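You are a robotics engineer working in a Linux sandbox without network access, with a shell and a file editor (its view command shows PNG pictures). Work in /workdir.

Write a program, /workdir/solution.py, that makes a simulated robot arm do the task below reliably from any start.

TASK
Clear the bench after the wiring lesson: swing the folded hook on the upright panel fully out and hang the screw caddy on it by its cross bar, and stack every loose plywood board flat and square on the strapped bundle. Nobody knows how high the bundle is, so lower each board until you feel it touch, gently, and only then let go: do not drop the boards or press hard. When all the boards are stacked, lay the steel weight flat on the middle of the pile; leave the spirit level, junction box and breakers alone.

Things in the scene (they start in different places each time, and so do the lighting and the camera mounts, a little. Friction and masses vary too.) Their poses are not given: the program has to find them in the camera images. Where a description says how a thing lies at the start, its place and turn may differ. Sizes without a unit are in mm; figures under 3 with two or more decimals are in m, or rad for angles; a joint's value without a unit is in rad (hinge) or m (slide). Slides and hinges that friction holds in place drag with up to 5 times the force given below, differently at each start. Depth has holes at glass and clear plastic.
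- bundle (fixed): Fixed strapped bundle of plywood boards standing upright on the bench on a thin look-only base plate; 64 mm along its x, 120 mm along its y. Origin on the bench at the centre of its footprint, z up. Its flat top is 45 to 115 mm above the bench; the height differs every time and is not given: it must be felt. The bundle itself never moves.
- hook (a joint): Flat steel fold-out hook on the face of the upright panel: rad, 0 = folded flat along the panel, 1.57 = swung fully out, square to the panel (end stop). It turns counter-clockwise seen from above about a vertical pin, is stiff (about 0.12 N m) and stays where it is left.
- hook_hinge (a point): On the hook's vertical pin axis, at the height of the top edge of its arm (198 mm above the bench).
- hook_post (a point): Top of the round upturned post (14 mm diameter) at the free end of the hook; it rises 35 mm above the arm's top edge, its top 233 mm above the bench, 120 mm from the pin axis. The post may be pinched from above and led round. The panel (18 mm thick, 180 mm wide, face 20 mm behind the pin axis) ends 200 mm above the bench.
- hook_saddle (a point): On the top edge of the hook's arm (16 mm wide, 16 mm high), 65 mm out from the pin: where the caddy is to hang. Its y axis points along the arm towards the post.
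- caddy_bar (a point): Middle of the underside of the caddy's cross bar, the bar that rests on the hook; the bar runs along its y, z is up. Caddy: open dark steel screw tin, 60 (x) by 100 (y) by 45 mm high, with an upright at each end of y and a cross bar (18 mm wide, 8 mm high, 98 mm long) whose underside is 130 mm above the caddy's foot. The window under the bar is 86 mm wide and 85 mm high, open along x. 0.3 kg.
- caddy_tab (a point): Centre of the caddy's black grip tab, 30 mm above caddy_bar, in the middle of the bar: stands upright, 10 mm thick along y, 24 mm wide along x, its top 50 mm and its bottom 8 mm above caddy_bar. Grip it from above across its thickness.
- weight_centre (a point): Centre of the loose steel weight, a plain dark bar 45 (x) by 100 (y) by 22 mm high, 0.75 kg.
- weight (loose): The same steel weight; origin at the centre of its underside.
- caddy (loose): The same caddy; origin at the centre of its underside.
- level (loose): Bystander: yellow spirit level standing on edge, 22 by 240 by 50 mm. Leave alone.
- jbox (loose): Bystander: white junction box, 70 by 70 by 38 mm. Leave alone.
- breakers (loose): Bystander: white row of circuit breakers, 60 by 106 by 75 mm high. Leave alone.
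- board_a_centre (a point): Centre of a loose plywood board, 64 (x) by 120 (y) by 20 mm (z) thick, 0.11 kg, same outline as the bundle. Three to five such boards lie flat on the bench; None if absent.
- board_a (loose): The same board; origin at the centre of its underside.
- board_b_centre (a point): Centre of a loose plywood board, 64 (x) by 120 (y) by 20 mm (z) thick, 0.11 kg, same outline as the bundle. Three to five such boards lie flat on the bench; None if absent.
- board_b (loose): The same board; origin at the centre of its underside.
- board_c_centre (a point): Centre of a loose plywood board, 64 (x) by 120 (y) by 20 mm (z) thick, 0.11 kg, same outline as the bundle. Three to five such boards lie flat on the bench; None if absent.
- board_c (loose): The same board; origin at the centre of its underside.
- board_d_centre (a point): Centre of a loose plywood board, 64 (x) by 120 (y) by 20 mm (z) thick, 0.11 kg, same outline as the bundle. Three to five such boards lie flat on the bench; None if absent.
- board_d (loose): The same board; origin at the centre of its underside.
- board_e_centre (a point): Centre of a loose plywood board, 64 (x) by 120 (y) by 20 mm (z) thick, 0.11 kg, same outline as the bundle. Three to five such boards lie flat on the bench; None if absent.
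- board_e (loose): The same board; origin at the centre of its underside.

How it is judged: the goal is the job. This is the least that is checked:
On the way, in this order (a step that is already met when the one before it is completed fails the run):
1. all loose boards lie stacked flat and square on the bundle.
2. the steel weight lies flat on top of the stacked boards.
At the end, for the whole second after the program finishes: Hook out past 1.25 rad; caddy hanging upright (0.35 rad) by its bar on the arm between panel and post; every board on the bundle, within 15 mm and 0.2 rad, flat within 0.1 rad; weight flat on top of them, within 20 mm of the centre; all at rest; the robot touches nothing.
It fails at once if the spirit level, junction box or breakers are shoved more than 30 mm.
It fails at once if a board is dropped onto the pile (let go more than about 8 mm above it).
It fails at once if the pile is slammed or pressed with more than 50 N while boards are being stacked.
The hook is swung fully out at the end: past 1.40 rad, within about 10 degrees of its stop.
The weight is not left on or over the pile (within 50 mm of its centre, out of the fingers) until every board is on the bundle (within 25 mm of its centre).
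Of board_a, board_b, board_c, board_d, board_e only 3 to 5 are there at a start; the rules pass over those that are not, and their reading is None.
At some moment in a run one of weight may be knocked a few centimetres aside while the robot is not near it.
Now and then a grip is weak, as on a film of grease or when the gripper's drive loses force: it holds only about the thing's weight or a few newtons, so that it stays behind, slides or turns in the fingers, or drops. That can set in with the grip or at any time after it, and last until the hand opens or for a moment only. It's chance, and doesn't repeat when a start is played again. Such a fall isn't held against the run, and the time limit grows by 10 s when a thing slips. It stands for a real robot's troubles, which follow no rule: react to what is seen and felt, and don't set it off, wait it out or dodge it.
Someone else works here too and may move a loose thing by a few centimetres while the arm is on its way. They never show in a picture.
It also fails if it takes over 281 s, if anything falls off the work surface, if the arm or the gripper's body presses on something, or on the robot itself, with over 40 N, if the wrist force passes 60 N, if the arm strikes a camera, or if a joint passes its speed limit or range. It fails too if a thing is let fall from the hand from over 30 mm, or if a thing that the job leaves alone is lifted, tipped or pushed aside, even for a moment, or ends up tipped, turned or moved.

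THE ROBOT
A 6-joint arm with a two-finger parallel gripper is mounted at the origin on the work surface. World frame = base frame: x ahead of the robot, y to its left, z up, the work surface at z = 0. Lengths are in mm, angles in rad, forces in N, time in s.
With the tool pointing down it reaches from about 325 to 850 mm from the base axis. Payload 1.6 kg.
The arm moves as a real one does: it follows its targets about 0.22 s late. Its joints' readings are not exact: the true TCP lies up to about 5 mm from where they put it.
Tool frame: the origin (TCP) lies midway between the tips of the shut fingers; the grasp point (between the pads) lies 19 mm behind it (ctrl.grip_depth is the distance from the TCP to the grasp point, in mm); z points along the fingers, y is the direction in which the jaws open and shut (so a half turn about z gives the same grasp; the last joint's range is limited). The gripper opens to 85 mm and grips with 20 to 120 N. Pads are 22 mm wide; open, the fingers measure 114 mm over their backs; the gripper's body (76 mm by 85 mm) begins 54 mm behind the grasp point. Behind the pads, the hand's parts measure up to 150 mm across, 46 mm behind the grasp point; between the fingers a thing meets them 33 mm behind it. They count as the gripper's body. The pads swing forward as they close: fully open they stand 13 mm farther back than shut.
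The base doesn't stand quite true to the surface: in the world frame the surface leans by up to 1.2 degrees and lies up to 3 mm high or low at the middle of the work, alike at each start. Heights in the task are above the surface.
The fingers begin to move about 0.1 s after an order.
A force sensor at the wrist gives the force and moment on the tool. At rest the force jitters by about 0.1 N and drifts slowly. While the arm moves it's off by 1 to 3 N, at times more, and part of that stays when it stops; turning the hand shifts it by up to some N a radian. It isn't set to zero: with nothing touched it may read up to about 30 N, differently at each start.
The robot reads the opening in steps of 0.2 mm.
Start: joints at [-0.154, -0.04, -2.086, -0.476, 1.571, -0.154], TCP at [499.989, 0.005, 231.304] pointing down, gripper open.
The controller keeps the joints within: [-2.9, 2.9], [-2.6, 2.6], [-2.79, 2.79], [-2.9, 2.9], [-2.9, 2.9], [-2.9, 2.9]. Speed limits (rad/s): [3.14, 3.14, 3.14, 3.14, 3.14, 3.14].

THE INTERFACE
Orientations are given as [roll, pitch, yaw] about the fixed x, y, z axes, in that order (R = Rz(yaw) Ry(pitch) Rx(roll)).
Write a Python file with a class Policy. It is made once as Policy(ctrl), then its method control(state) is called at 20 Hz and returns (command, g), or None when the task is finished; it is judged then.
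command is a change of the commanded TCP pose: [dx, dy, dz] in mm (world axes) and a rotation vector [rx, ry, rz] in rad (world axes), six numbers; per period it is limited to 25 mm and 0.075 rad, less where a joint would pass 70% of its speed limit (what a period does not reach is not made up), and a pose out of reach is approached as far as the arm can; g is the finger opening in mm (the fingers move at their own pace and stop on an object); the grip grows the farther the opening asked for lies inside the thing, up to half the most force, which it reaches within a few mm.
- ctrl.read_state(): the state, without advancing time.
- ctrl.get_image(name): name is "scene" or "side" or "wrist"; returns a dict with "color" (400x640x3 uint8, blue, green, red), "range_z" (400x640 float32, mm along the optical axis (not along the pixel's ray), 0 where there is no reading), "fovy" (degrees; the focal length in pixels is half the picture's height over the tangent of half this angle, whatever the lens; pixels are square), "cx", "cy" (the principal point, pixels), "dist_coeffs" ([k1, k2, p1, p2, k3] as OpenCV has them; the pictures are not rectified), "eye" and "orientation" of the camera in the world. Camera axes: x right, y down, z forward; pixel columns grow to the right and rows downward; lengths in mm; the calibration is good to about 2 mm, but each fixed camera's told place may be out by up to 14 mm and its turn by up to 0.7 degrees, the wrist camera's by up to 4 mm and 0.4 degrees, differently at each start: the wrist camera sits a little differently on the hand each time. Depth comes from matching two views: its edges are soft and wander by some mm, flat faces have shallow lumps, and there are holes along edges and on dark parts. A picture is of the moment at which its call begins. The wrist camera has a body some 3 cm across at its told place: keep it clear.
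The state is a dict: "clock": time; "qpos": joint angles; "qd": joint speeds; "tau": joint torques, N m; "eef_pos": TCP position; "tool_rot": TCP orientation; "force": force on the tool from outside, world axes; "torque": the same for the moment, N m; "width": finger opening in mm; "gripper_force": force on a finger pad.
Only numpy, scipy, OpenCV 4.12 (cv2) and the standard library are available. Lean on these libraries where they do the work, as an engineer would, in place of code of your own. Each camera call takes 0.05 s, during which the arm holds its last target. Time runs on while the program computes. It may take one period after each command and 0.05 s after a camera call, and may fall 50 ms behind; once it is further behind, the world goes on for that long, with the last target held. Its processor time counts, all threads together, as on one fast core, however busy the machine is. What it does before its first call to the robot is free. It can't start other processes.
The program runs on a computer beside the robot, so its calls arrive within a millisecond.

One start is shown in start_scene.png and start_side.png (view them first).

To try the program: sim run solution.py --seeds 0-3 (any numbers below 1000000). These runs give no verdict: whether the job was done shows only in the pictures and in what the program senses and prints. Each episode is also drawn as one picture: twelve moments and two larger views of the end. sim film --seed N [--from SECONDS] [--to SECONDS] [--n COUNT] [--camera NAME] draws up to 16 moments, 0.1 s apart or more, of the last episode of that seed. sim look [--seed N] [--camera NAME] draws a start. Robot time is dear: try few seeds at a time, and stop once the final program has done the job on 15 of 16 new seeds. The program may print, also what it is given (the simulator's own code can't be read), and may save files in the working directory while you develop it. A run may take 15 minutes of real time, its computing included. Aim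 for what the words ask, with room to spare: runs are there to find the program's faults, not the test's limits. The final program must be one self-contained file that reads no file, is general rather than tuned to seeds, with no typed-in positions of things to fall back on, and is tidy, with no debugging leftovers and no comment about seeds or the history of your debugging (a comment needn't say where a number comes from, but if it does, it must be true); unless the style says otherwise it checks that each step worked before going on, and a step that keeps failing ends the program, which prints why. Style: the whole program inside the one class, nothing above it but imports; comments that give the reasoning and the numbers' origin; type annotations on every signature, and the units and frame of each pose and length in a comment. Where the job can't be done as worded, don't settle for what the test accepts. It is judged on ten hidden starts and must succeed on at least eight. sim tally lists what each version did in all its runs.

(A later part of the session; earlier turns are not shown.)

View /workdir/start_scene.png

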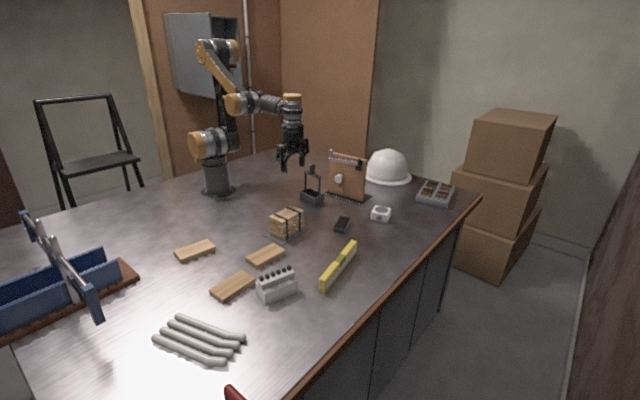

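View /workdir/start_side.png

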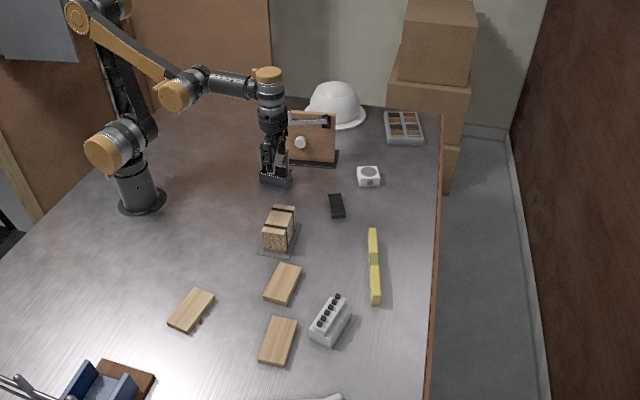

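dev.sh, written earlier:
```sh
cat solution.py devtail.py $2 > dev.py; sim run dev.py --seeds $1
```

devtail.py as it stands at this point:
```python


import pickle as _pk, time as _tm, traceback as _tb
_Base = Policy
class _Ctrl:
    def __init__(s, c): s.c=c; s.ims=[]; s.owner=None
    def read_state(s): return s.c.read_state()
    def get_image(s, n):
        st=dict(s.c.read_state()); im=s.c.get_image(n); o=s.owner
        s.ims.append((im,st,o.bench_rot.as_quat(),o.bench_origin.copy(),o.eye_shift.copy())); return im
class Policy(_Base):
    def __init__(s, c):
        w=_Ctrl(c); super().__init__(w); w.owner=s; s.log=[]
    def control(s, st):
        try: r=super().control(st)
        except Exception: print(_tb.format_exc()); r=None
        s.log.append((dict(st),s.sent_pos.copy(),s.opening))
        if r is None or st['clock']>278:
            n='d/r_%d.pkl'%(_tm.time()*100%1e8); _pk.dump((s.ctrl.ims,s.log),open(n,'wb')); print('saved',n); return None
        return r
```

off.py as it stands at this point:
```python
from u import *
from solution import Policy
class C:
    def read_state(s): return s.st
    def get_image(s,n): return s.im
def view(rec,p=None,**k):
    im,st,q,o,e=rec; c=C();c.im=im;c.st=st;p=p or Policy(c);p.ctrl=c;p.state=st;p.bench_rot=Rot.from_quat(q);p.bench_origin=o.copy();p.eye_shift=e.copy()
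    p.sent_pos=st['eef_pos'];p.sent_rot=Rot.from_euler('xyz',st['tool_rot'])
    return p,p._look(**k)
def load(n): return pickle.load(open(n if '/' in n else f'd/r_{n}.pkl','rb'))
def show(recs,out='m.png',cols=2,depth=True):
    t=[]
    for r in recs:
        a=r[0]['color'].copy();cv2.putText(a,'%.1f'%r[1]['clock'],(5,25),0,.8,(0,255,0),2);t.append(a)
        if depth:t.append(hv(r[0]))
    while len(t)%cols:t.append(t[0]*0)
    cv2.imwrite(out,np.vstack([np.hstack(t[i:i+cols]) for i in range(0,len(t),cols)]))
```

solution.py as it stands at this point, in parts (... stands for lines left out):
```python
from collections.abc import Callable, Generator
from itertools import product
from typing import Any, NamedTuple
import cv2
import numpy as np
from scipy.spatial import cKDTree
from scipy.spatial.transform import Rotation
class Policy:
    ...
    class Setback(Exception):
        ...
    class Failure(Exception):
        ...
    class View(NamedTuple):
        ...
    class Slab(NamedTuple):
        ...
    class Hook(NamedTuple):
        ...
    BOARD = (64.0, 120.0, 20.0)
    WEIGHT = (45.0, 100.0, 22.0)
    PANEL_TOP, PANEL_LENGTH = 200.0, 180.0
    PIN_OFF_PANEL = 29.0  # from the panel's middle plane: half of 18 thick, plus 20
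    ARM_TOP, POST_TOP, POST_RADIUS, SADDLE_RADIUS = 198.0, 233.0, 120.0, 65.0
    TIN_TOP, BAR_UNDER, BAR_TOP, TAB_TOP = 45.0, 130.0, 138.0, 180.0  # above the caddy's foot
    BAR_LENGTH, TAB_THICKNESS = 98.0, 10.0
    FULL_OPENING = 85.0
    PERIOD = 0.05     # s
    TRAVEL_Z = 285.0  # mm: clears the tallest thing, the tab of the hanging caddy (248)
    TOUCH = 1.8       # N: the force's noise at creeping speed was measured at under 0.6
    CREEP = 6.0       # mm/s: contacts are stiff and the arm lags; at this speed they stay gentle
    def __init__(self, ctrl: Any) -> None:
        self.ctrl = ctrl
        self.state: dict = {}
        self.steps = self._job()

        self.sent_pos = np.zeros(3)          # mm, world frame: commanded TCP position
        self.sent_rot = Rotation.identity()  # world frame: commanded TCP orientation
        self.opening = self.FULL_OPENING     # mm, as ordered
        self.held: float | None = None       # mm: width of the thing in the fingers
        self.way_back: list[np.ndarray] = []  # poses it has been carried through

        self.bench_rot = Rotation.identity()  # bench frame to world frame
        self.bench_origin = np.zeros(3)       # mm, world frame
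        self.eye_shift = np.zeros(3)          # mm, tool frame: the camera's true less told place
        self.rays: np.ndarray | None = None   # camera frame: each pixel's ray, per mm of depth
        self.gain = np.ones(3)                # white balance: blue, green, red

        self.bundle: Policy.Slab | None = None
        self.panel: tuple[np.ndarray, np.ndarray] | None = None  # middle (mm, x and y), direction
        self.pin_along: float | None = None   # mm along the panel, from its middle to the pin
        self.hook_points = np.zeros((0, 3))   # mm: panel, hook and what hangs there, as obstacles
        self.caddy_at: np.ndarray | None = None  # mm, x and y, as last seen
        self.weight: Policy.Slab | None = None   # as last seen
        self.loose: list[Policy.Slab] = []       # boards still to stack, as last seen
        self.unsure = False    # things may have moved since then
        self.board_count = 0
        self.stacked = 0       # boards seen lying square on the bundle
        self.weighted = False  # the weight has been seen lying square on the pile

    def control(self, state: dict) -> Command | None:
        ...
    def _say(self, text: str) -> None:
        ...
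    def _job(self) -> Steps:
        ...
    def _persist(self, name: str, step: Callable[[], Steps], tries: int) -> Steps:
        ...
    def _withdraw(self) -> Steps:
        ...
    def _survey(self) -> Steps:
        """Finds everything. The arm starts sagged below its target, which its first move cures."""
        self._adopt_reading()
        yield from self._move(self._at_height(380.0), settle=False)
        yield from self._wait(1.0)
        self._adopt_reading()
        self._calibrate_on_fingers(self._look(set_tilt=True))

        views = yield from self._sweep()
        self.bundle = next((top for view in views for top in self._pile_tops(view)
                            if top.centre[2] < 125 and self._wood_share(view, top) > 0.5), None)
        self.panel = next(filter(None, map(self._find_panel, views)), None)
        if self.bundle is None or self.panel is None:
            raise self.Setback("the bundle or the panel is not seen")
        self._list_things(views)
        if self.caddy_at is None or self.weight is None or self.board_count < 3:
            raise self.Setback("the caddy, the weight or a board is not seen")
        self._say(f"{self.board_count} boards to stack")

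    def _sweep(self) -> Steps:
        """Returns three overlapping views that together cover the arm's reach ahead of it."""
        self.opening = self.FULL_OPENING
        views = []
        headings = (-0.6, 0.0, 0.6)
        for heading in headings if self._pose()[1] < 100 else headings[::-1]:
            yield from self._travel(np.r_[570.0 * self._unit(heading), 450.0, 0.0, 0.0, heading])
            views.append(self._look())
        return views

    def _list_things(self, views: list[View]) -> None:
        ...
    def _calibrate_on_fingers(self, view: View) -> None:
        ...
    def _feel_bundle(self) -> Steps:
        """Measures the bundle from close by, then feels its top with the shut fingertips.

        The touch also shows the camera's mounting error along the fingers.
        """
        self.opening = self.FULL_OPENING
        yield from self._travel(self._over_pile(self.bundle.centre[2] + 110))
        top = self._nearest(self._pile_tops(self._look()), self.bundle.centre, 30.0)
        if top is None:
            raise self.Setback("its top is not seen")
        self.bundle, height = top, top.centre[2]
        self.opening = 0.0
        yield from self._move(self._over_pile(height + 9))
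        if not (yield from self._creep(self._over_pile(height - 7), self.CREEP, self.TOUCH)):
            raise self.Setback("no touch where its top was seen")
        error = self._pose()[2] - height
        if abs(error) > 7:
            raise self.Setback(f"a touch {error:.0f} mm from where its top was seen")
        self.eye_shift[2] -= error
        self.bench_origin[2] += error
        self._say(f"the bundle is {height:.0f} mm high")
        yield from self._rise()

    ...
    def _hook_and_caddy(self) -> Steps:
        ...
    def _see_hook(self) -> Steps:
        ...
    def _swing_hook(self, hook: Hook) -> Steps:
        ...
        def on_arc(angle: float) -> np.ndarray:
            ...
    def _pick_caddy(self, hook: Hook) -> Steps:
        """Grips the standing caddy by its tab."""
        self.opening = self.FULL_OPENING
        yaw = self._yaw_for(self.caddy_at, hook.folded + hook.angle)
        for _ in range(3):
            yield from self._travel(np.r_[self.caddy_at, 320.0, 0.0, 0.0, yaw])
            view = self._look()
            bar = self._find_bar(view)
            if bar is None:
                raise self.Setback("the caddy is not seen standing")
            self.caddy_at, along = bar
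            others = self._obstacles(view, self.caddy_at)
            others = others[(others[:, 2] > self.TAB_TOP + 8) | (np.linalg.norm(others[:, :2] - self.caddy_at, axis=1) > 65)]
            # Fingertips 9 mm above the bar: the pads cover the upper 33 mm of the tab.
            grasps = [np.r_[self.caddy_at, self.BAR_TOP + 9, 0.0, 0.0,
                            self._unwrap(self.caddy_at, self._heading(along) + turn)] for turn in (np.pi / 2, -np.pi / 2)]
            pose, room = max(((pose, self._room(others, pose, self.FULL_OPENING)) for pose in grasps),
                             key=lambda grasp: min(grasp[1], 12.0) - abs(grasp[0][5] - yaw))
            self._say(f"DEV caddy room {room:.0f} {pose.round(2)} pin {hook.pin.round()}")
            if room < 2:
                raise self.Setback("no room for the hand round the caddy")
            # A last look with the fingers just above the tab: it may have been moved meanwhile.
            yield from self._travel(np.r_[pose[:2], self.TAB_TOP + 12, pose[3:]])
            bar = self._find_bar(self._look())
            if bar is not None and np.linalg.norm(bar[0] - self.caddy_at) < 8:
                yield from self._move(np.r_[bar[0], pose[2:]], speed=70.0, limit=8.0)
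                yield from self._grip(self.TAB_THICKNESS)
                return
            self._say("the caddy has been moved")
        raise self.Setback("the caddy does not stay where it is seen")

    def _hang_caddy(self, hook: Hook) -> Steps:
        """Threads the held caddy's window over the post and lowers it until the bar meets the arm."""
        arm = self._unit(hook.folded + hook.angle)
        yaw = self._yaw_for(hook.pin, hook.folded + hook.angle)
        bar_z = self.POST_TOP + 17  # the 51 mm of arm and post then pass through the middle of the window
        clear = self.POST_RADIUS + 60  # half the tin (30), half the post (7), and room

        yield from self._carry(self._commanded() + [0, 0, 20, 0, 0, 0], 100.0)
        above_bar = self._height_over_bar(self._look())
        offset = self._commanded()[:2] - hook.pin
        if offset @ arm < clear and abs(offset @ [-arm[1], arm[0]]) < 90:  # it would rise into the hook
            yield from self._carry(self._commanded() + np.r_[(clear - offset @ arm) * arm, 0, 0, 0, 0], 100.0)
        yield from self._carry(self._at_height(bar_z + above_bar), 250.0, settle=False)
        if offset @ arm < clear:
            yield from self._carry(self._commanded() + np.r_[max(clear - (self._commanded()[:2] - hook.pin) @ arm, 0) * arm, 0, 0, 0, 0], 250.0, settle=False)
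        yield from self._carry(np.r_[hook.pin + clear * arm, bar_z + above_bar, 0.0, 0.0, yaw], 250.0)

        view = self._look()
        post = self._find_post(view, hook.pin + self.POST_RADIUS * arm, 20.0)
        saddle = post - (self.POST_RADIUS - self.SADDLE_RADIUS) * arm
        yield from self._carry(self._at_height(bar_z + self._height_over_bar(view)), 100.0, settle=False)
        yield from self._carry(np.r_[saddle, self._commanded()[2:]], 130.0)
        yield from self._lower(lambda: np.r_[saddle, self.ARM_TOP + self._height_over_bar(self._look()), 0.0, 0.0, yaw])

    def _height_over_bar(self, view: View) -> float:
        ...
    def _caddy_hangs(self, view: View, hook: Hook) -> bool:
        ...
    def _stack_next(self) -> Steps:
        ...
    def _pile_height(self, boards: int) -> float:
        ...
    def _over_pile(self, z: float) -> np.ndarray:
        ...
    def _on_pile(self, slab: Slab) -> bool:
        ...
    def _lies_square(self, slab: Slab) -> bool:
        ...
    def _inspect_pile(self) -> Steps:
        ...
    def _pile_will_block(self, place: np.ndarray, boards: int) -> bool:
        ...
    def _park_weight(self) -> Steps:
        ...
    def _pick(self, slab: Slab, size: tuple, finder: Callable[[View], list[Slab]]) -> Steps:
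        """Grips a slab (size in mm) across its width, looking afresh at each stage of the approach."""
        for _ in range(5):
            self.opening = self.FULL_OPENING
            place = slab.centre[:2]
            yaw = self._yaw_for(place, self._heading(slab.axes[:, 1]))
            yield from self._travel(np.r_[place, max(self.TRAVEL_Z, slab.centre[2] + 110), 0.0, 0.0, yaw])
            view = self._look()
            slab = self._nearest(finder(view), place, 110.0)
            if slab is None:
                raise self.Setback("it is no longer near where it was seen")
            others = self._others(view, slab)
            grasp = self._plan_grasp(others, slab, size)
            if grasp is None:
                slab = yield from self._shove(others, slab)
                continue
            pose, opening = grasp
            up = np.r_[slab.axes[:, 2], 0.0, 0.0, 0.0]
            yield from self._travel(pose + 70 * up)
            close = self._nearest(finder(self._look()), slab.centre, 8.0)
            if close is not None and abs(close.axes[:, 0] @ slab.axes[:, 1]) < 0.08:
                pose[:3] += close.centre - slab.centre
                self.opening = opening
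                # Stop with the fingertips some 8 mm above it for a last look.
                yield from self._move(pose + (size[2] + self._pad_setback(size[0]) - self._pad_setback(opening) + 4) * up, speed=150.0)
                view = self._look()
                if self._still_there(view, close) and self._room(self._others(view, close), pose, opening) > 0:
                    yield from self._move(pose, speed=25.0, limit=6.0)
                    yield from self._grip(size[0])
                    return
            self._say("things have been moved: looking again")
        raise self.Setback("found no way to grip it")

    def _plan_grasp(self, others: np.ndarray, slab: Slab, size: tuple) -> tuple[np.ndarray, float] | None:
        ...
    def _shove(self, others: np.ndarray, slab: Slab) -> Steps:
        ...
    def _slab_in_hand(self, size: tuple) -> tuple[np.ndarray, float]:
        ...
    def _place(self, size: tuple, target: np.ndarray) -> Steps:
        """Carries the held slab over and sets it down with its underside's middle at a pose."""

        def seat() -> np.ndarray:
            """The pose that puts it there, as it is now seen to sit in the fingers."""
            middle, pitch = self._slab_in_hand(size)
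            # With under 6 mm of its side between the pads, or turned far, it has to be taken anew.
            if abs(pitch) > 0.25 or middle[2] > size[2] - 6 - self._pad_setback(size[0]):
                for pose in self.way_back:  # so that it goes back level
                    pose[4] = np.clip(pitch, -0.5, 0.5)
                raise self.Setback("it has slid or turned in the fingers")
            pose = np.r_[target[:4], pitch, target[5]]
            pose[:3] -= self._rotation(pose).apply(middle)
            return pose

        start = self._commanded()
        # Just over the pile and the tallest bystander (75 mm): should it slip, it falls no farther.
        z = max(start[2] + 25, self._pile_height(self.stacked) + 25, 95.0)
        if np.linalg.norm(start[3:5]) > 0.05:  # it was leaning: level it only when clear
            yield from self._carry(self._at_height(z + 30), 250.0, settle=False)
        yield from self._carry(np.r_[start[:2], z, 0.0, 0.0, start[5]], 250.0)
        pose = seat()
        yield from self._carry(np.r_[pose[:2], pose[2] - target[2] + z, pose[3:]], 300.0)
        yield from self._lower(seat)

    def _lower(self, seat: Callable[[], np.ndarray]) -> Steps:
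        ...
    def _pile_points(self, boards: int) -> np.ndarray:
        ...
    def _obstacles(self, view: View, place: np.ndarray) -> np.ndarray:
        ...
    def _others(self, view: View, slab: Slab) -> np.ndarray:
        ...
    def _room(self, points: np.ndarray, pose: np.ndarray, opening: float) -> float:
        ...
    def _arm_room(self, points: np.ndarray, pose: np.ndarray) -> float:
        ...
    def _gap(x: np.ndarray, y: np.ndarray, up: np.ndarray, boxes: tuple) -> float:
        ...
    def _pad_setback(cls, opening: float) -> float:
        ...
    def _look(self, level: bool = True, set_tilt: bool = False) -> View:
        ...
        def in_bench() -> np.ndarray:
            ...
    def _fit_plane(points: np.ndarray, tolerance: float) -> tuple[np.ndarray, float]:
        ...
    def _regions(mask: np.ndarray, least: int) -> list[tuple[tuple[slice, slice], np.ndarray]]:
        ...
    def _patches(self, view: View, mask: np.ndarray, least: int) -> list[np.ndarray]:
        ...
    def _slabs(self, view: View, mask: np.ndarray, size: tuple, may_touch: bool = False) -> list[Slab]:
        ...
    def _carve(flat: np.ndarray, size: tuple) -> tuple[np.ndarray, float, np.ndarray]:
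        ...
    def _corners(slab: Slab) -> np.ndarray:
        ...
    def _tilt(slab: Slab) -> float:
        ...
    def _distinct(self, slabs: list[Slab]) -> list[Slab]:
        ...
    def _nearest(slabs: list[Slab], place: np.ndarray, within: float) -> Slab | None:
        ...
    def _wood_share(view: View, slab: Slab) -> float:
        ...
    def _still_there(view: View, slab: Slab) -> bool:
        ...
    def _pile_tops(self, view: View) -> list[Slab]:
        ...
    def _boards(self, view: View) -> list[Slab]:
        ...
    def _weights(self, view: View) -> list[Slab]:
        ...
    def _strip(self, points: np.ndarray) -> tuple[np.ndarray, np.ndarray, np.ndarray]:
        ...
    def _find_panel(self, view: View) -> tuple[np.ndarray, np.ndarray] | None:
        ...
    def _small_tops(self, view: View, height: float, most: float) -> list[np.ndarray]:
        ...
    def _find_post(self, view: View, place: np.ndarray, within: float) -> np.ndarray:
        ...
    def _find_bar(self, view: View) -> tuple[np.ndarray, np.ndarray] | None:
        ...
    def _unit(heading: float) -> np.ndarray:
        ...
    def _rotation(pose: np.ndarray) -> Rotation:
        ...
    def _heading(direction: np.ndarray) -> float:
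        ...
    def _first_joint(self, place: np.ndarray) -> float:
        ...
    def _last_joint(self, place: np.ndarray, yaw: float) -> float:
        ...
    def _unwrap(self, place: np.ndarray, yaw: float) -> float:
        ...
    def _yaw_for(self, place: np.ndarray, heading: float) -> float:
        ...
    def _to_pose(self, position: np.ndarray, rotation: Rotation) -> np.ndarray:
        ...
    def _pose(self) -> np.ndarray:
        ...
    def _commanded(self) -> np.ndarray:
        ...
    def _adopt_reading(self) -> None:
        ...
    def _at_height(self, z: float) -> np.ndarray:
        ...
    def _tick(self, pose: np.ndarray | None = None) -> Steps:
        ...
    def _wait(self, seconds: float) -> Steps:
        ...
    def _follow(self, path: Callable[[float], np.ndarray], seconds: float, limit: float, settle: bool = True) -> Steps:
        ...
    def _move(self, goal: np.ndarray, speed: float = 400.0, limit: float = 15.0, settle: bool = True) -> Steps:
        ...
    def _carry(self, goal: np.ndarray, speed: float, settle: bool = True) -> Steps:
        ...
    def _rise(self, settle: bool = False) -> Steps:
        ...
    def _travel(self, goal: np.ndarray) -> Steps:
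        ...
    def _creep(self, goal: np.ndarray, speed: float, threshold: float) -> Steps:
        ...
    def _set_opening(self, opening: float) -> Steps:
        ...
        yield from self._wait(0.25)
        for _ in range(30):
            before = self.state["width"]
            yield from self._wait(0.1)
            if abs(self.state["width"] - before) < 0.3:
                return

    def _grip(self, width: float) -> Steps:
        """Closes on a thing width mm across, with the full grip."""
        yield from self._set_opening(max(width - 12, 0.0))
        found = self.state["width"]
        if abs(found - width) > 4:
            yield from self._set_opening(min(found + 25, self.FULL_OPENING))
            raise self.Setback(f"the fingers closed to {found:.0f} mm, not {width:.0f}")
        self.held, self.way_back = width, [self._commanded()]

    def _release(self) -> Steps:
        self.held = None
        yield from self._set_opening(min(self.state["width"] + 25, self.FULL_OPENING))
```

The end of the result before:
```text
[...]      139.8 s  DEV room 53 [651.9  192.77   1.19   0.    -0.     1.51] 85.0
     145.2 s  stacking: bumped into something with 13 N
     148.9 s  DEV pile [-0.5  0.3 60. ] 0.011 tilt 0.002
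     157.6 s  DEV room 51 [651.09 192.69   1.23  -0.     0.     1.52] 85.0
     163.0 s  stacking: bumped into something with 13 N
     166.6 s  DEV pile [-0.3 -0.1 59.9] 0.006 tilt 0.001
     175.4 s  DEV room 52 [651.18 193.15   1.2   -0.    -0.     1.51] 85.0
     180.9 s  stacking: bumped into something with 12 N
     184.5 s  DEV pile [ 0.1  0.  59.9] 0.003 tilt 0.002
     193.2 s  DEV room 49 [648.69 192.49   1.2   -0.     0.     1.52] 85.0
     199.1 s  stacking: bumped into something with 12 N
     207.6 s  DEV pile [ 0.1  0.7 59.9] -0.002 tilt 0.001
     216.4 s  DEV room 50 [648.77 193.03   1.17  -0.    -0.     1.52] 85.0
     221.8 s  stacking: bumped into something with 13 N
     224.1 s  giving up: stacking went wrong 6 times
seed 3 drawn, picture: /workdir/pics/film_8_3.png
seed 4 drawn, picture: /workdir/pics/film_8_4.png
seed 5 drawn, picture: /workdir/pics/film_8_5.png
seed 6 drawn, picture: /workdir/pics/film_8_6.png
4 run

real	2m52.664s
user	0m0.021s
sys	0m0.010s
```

```bash
cd /workdir; ls -la d; rm d/r_2244* d/r_2245*; grep -n "    def " solution.py | awk '{print $3}' | cut -d'(' -f1 | sort | uniq -d; sim film --seed 5 --from 10 --to 18 --n 8 --camera side; sim film --seed 6 --from 55 --to 58 --n 8 --camera wrist;  sim film --seed 4 --from 33.5 --to 37 --n 8 --camera wrist
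```

```text
total 385108
drwxr-xr-x 2 agent agent     4096 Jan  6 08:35 .
drwxr-xr-x 4 agent agent     4096 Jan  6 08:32 ..
-rw-r--r-- 1 agent agent 21750419 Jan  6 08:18 ex_235064.pkl
-rw-r--r-- 1 agent agent 21750419 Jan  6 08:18 ex_235066.pkl
-rw-r--r-- 1 agent agent 16496145 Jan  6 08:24 r_22389933.pkl
-rw-r--r-- 1 agent agent 65899859 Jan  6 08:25 r_22395703.pkl
-rw-r--r-- 1 agent agent 67108864 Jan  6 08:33 r_22443719.pkl
-rw-r--r-- 1 agent agent 67108864 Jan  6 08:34 r_22445959.pkl
-rw-r--r-- 1 agent agent 67108864 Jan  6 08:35 r_22450590.pkl
-rw-r--r-- 1 agent agent 67108864 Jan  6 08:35 r_22451542.pkl
picture: /workdir/pics/part_1_5.png
picture: /workdir/pics/part_2_6.png
picture: /workdir/pics/part_3_4.png
```

View /workdir/pics/part_1_5.png

View /workdir/pics/part_2_6.png

View /workdir/pics/part_3_4.png

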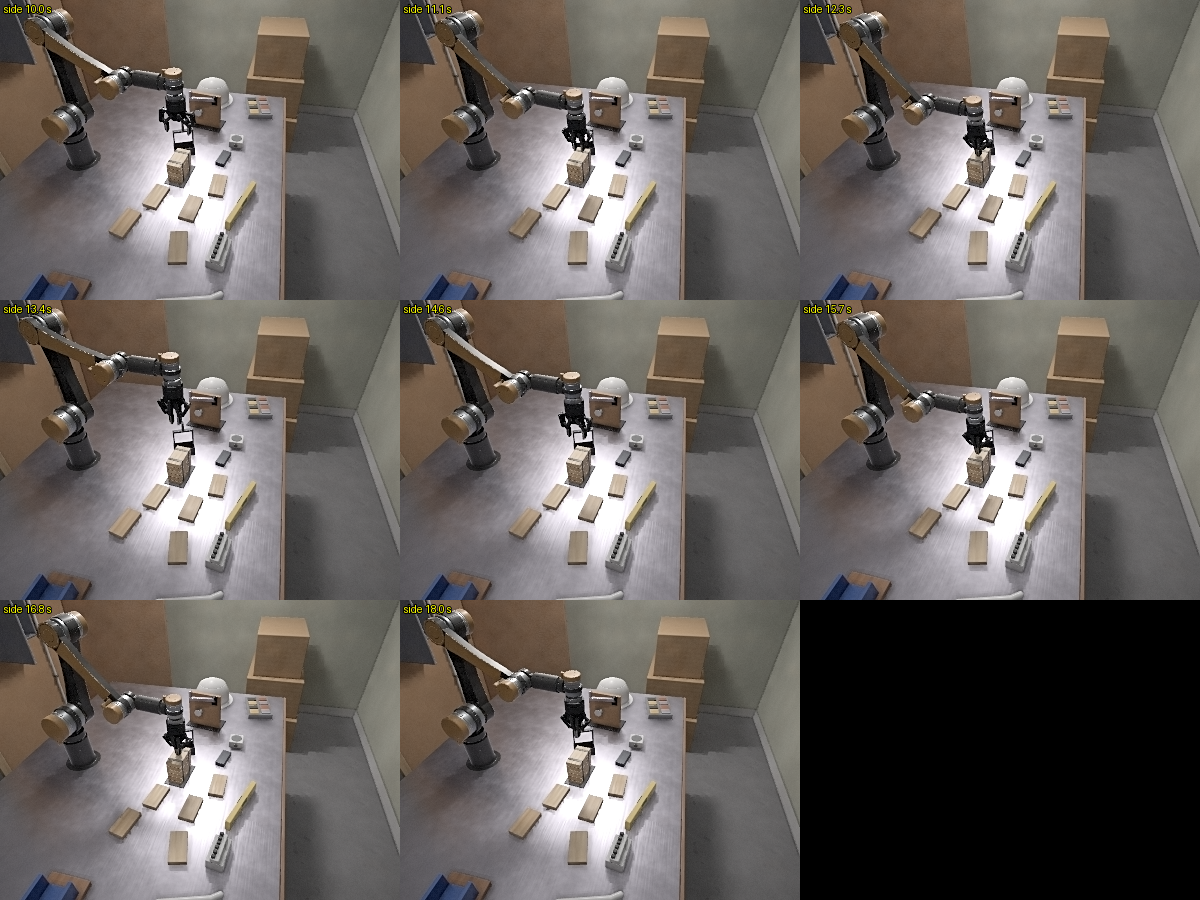

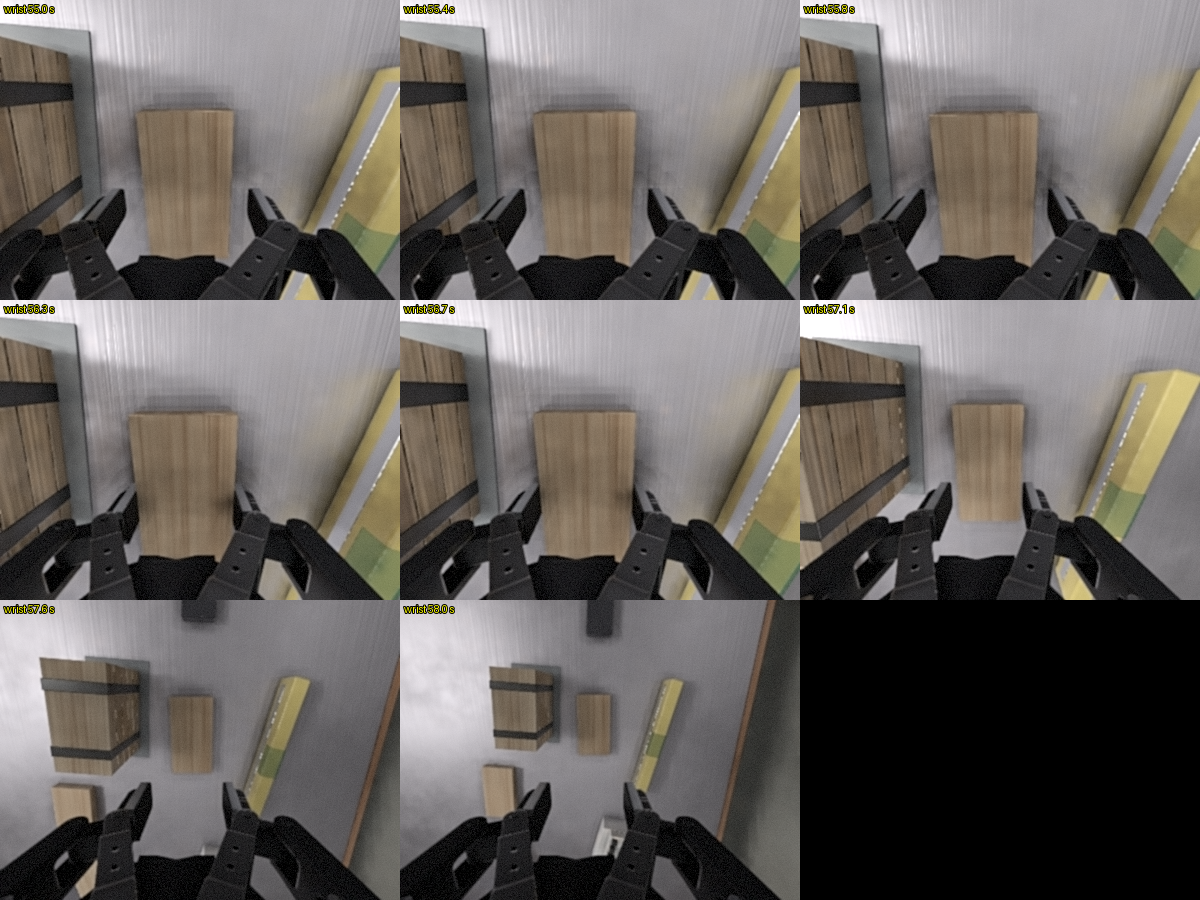

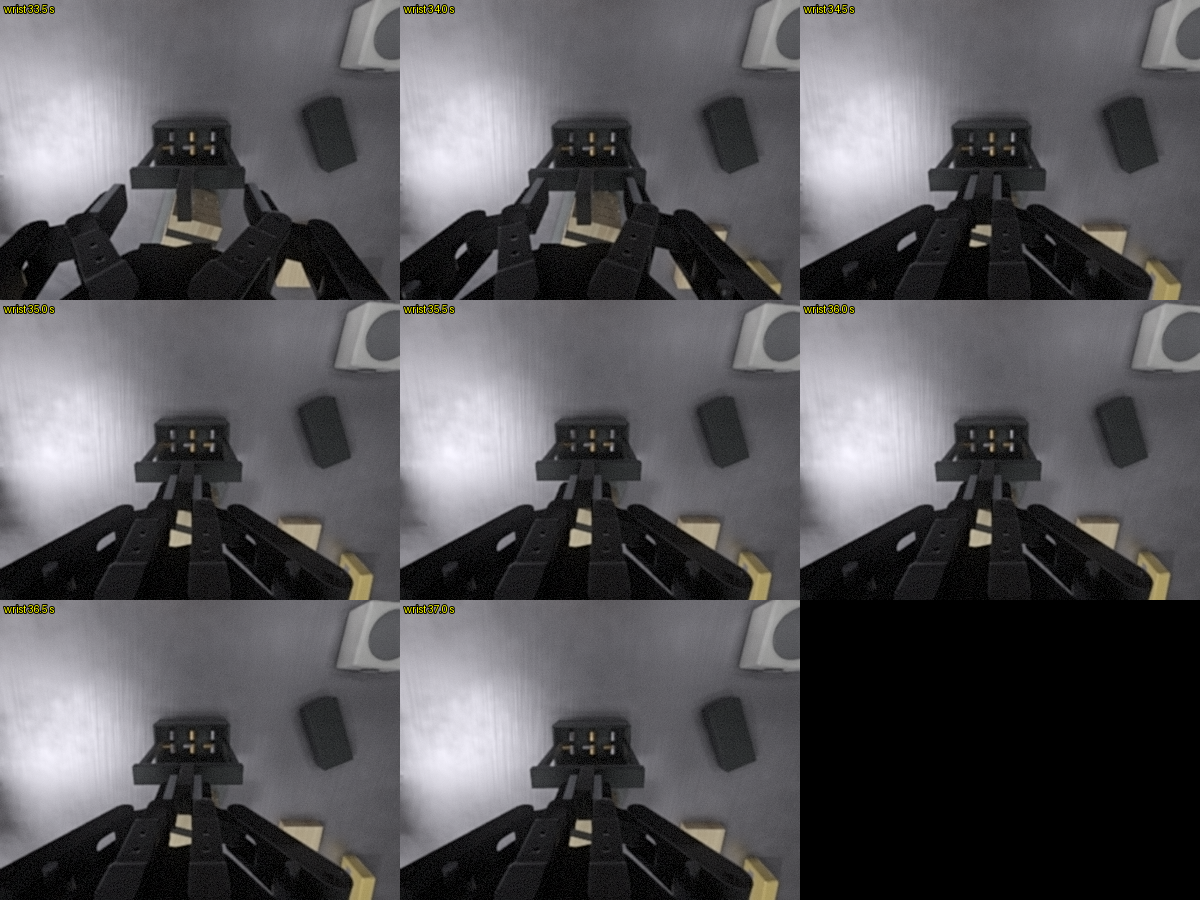

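```bash
cd /workdir; cat > ed.py <<'E'
def edit(*pairs,f='solution.py'):
    s=open(f).read()
    for a,b in zip(pairs[::2],pairs[1::2]):
        assert s.count(a)==1,(s.count(a),a)
        s=s.replace(a,b)
    open(f,'w').write(s)
E
python3 - <<'E'
from ed import edit
edit('top.centre[2] < 125','top.centre[2] < 135',
'''        self.opening = self.FULL_OPENING
        yaw = self._yaw_for(self.caddy_at, hook.folded + hook.angle)
        for _ in range(3):
''','''        yaw = self._facing_panel(hook)
        for _ in range(5):
            self.opening = self.FULL_OPENING
''',
'''"""Grips the standing caddy by its tab."""''','''"""Grips the standing caddy by its tab and lifts it off the bench."""''',
'''            if bar is not None and np.linalg.norm(bar[0] - self.caddy_at) < 8:
                yield from self._move(np.r_[bar[0], pose[2:]], speed=70.0, limit=8.0)
                yield from self._grip(self.TAB_THICKNESS)
                return
            self._say("the caddy has been moved")
        raise self.Setback("the caddy does not stay where it is seen")
''','''            if bar is None or np.linalg.norm(bar[0] - self.caddy_at) > 8:
                self._say("the caddy has been moved: looking again")
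                continue
            yield from self._move(np.r_[bar[0], pose[2:]], speed=70.0, limit=8.0)
            if (yield from self._take(self.TAB_THICKNESS, lambda: self._height_over_bar(self._look()) < 25)):
                return
        raise self.Setback("the caddy could not be picked up")

    def _facing_panel(self, hook: Hook) -> float:
        """The yaw (rad) along the hook's arm with the camera on the panel's side."""
        return self._unwrap(hook.pin, hook.folded + hook.angle + np.pi)
''',
'''        yaw = self._yaw_for(hook.pin, hook.folded + hook.angle)
        bar_z''','''        yaw = self._facing_panel(hook)
        bar_z''',
'''        yield from self._carry(self._commanded() + [0, 0, 20, 0, 0, 0], 100.0)
        above_bar = self._height_over_bar(self._look())
        offset = self._commanded()[:2] - hook.pin
        if offset @ arm < clear and abs(offset @ [-arm[1], arm[0]]) < 90:  # it would rise into the hook
            yield from self._carry(self._commanded() + np.r_[(clear - offset @ arm) * arm, 0, 0, 0, 0], 100.0)
        yield from self._carry(self._at_height(bar_z + above_bar), 250.0, settle=False)
        if offset @ arm < clear:
            yield from self._carry(self._commanded() + np.r_[max(clear - (self._commanded()[:2] - hook.pin) @ arm, 0) * arm, 0, 0, 0, 0], 250.0, settle=False)
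        yield from self._carry(np.r_[hook.pin + clear * arm, bar_z + above_bar, 0.0, 0.0, yaw], 250.0)
''','''        z = bar_z + self._height_over_bar(self._look())
        # If it stands nearer to the panel than that, it first backs away, rising on the way.
        short = max(clear - (self._commanded()[:2] - hook.pin) @ arm, 0.0)
        yield from self._carry(self._at_height(z) + np.r_[short * arm, 0, 0, 0, 0], 250.0, settle=False)
        yield from self._carry(np.r_[hook.pin + clear * arm, z, 0.0, 0.0, yaw], 250.0)
''',
'''"""Grips a slab (size in mm) across its width, looking afresh at each stage of the approach."""
        for _ in range(5):''','''"""Grips a slab (size in mm) across its width and lifts it, looking afresh at each stage."""
        for _ in range(6):''',
'''            if close is not None and abs(close.axes[:, 0] @ slab.axes[:, 1]) < 0.08:
                pose[:3] += close.centre - slab.centre
                self.opening = opening
                # Stop with the fingertips some 8 mm above it for a last look.
                yield from self._move(pose + (size[2] + self._pad_setback(size[0]) - self._pad_setback(opening) + 4) * up, speed=150.0)
                view = self._look()
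                if self._still_there(view, close) and self._room(self._others(view, close), pose, opening) > 0:
                    yield from self._move(pose, speed=25.0, limit=6.0)
                    yield from self._grip(size[0])
                    return
            self._say("things have been moved: looking again")
        raise self.Setback("found no way to grip it")
''','''            if close is None or abs(close.axes[:, 0] @ slab.axes[:, 1]) > 0.08:
                self._say("it has been moved: looking again")
                continue
            pose[:3] += close.centre - slab.centre
            self.opening = opening
            # Landing a finger on something would be a hard knock: a last look from 8 mm above it.
            above = size[2] + self._pad_setback(size[0]) - self._pad_setback(opening) + 4
            yield from self._move(pose + above * up, speed=150.0)
            view = self._look()
            if not self._still_there(view, close) or self._room(self._others(view, close), pose, opening) < 0:
                self._say("it or a neighbour has been moved: looking again")
                continue
            yield from self._move(pose, speed=30.0, limit=6.0)
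            if (yield from self._take(size[0], lambda: self._sits_well(size))):
                return
        raise self.Setback("it could not be picked up")

    def _sits_well(self, size: tuple) -> bool:
        """Whether the slab (size in mm) just lifted has kept its place in the fingers."""
        middle, pitch = self._slab_in_hand(size)
        return abs(pitch) < 0.1 and middle[2] < 4 - self._pad_setback(size[0]) + 3
''',
'''    def _grip(self, width: float) -> Steps:
        """Closes on a thing width mm across, with the full grip."""
        yield from self._set_opening(max(width - 12, 0.0))
        found = self.state["width"]
        if abs(found - width) > 4:
            yield from self._set_opening(min(found + 25, self.FULL_OPENING))
            raise self.Setback(f"the fingers closed to {found:.0f} mm, not {width:.0f}")
        self.held, self.way_back = width, [self._commanded()]
''','''    def _take(self, width: float, sits_well: Callable[[], bool]) -> Steps:
        """Grips a thing width mm across and lifts it a little; returns whether it came along well.

        If not, it is left where it was and the hand is back at travelling height.
        """
        # 12 mm inside gives the full grip, yet keeps the pads off the bench if they meet nothing.
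        yield from self._set_opening(max(width - 12, 0.0))
        found = self.state["width"]
        self._say(f"DEV grip {found:.1f} {self.state['gripper_force']:.1f}")
        try:
            if abs(found - width) > 4:
                yield from self._release()
                raise self.Setback(f"the fingers closed to {found:.0f} mm, not {width:.0f}")
            self.held, self.way_back = width, [self._commanded()]
            yield from self._move(self._commanded() + [0, 0, 22, 0, 0, 0], speed=80.0, limit=22.0)
            if sits_well():
                return True
            raise self.Setback("it has slid in the fingers")
        except self.Setback as why:
            self._say(f"{why}: taking it anew")
        yield from self._withdraw()
        return False
''',
'''        z = max(start[2] + 25, self._pile_height(self.stacked) + 25, 95.0)
        if np.linalg.norm(start[3:5]) > 0.05:  # it was leaning: level it only when clear
            yield from self._carry(self._at_height(z + 30), 250.0, settle=False)
        yield from self._carry(np.r_[start[:2], z, 0.0, 0.0, start[5]], 250.0)
''','''        z = max(start[2], self._pile_height(self.stacked) + 25, 95.0)
        if np.linalg.norm(start[3:5]) > 0.05:  # it was leaning: level it only when clear
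            yield from self._carry(self._at_height(z + 30), 250.0, settle=False)
        yield from self._carry(np.r_[start[:2], z, 0.0, 0.0, start[5]], 250.0, settle=False)
''',
'''        self._say(f"the bundle is {height:.0f} mm high")''','''        self._say(f"the bundle is {height:.0f} mm high DEV {self.eye_shift.round(1)}")''')
edit("s.ims.append((im,st,","s.ims.append((dict(im,color=cv2.imencode('.png',im['color'])[1] if 0 else im['color'][...].copy(),range_z=(im['range_z']*20).clip(0,65535).astype('u2')),st,",
"n='d/r_%d.pkl'%(_tm.time()*100%1e8); _pk.dump((s.ctrl.ims,s.log),open(n,'wb')); print('saved',n); return None",
"n='d/r_%d'%(_tm.time()*100%1e8); _pk.dump(s.log,open(n+'.log','wb'))\n            for k in range(0,len(s.ctrl.ims),40): _pk.dump(s.ctrl.ims[k:k+40],open(n+'_%03d.im'%k,'wb'))\n            print('saved',n); return None",f='devtail.py')
edit("def load(n): return pickle.load(open(n if '/' in n else f'd/r_{n}.pkl','rb'))","""def load(n):
    import glob
    ims=[r for f in sorted(glob.glob(f'd/r_{n}_*.im')) for r in pickle.load(open(f,'rb'))]
    for r in ims: r[0]['range_z']=r[0]['range_z'].astype('f4')/20
    return ims,pickle.load(open(f'd/r_{n}.log','rb'))
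def trace(log,t0,t1,step=1):
    L=[l for l in log if t0<l[0]['clock']<t1]
    for l in L[::step]: s=l[0];print('%.2f'%s['clock'],(s['force']-L[0][0]['force']).round(1),s['eef_pos'].round(1),(l[1]-s['eef_pos']).round(1),round(s['width'],1),round(s['gripper_force'],1))""",f='off.py')
E
df -h . | tail -1; time sh dev.sh 4-6
```

```text
/dev/vda        252G  2.0G   80G   3% /
seed 4: ran (118.95 s, 0.15 s of it while the program computed)
  peaks (forces smoothed over 0.04 s; joint_speed as a share of its limit): {'wrist_N': 16.07, 'joint_speed': 0.57}
  printed:
       7.5 s  3 boards to stack
      13.2 s  the bundle is 87 mm high DEV [-0.9  0.7 -1.2]
      30.7 s  DEV caddy room 84 [487.84 166.27 147.     0.     0.     1.66] pin [541. 419.]
      34.4 s  DEV grip 9.1 62.0
      43.1 s  DEV felt True gap -0.9
      45.2 s  the hook is out at 1.55 rad and the caddy hangs on it
      47.7 s  DEV room 39 [ 445.96 -127.86   -2.51    0.     -0.      1.8 ] 85.0
      52.3 s  DEV grip 62.6 68.4
      58.5 s  DEV felt True gap -0.7
      60.3 s  DEV pile [ 0.4  0.3 20. ] 0.004 tilt 0.001
      60.3 s  board 1 lies on the pile
      62.2 s  DEV room 20 [687.93 -21.55  -2.48  -0.    -0.     1.65] 85.0
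      66.6 s  DEV grip 62.6 68.8
      73.5 s  DEV felt True gap -0.8
      75.2 s  DEV pile [ 0.2  0.2 39.9] -0.001 tilt 0.003
      75.2 s  board 2 lies on the pile
      79.6 s  DEV room 99 [ 461.48 -278.48   -2.48    0.     -0.     -1.28] 85.0
      84.2 s  DEV grip 62.6 68.6
      91.7 s  DEV felt True gap -1.9
      93.5 s  DEV pile [ 0.6  0.2 59.7] -0.010 tilt 0.001
      93.5 s  board 3 lies on the pile
     102.2 s  DEV room 43 [682.29 191.39   1.15  -0.     0.     2.1 ] 85.0
     106.7 s  DEV grip 43.7 68.1
     113.8 s  DEV felt True gap 1.0
     115.5 s  DEV pile [ 0.3  1.2 81.6] 0.003 tilt 0.000
     115.5 s  the weight lies on the pile
     117.5 s  the hook is out at 1.55 rad and the caddy hangs on it
     117.5 s  done
    saved d/r_22466996
seed 5: ran (14.14 s, 0.14 s of it while the program computed)
  peaks (forces smoothed over 0.04 s; joint_speed as a share of its limit): {'wrist_N': 48.77, 'joint_speed': 0.5}
  printed:
       7.5 s  5 boards to stack
      12.3 s  bundle: a touch 8 mm from where its top was seen
      12.8 s  giving up: bundle: cannot withdraw: bumped into something with 26 N
    saved d/r_22459181
seed 6: ran (122.61 s, 0.16 s of it while the program computed)
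  peaks (forces smoothed over 0.04 s; joint_speed as a share of its limit): {'wrist_N': 17.48, 'joint_speed': 0.53}; upsets: ['weight knocked at 8.6 s']
  printed:
       7.6 s  3 boards to stack
      14.1 s  the bundle is 114 mm high DEV [ 0.1 -0.4  3.7]
      34.1 s  DEV caddy room 99 [391.34 180.64 147.     0.     0.     1.84] pin [560. 450.]
      37.8 s  DEV grip 9.1 62.3
      46.9 s  DEV felt True gap -0.2
      49.0 s  the hook is out at 1.56 rad and the caddy hangs on it
      51.3 s  DEV room 9 [650.55 -17.99  -2.44   0.     0.     1.57] 85.0
      56.0 s  DEV grip 62.6 68.6
      62.4 s  DEV felt True gap -0.6
      64.1 s  DEV pile [-0.2  0.6 20.1] 0.000 tilt 0.001
      64.1 s  board 1 lies on the pile
      65.9 s  DEV room 35 [ 443.59 -168.92   -2.57    0.     -0.      1.49] 85.0
      70.3 s  DEV grip 62.6 67.7
      77.3 s  DEV felt True gap -1.1
      79.0 s  DEV pile [-0.   0.8 40. ] 0.003 tilt 0.000
      79.0 s  board 2 lies on the pile
      83.5 s  DEV room 99 [ 456.7  -322.27   -2.47   -0.      0.     -1.38] 85.0
      88.1 s  DEV grip 62.6 69.2
      96.3 s  DEV felt True gap -2.1
      98.0 s  DEV pile [ 0.8  0.3 60.1] -0.015 tilt 0.001
      98.0 s  board 3 lies on the pile
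     105.7 s  DEV room 59 [657.12 192.55   1.19   0.     0.     1.51] 85.0
     110.4 s  DEV grip 43.5 68.1
     117.5 s  DEV felt True gap 1.1
     119.2 s  DEV pile [-0.1  1.3 82. ] 0.013 tilt 0.001
     119.2 s  the weight lies on the pile
     121.2 s  the hook is out at 1.56 rad and the caddy hangs on it
     121.2 s  done
    saved d/r_22467182
seed 4 drawn, picture: /workdir/pics/film_11_4.png
seed 5 drawn, picture: /workdir/pics/film_11_5.png
seed 6 drawn, picture: /workdir/pics/film_11_6.png
3 run

real	1m31.657s
user	0m0.023s
sys	0m0.010s
```

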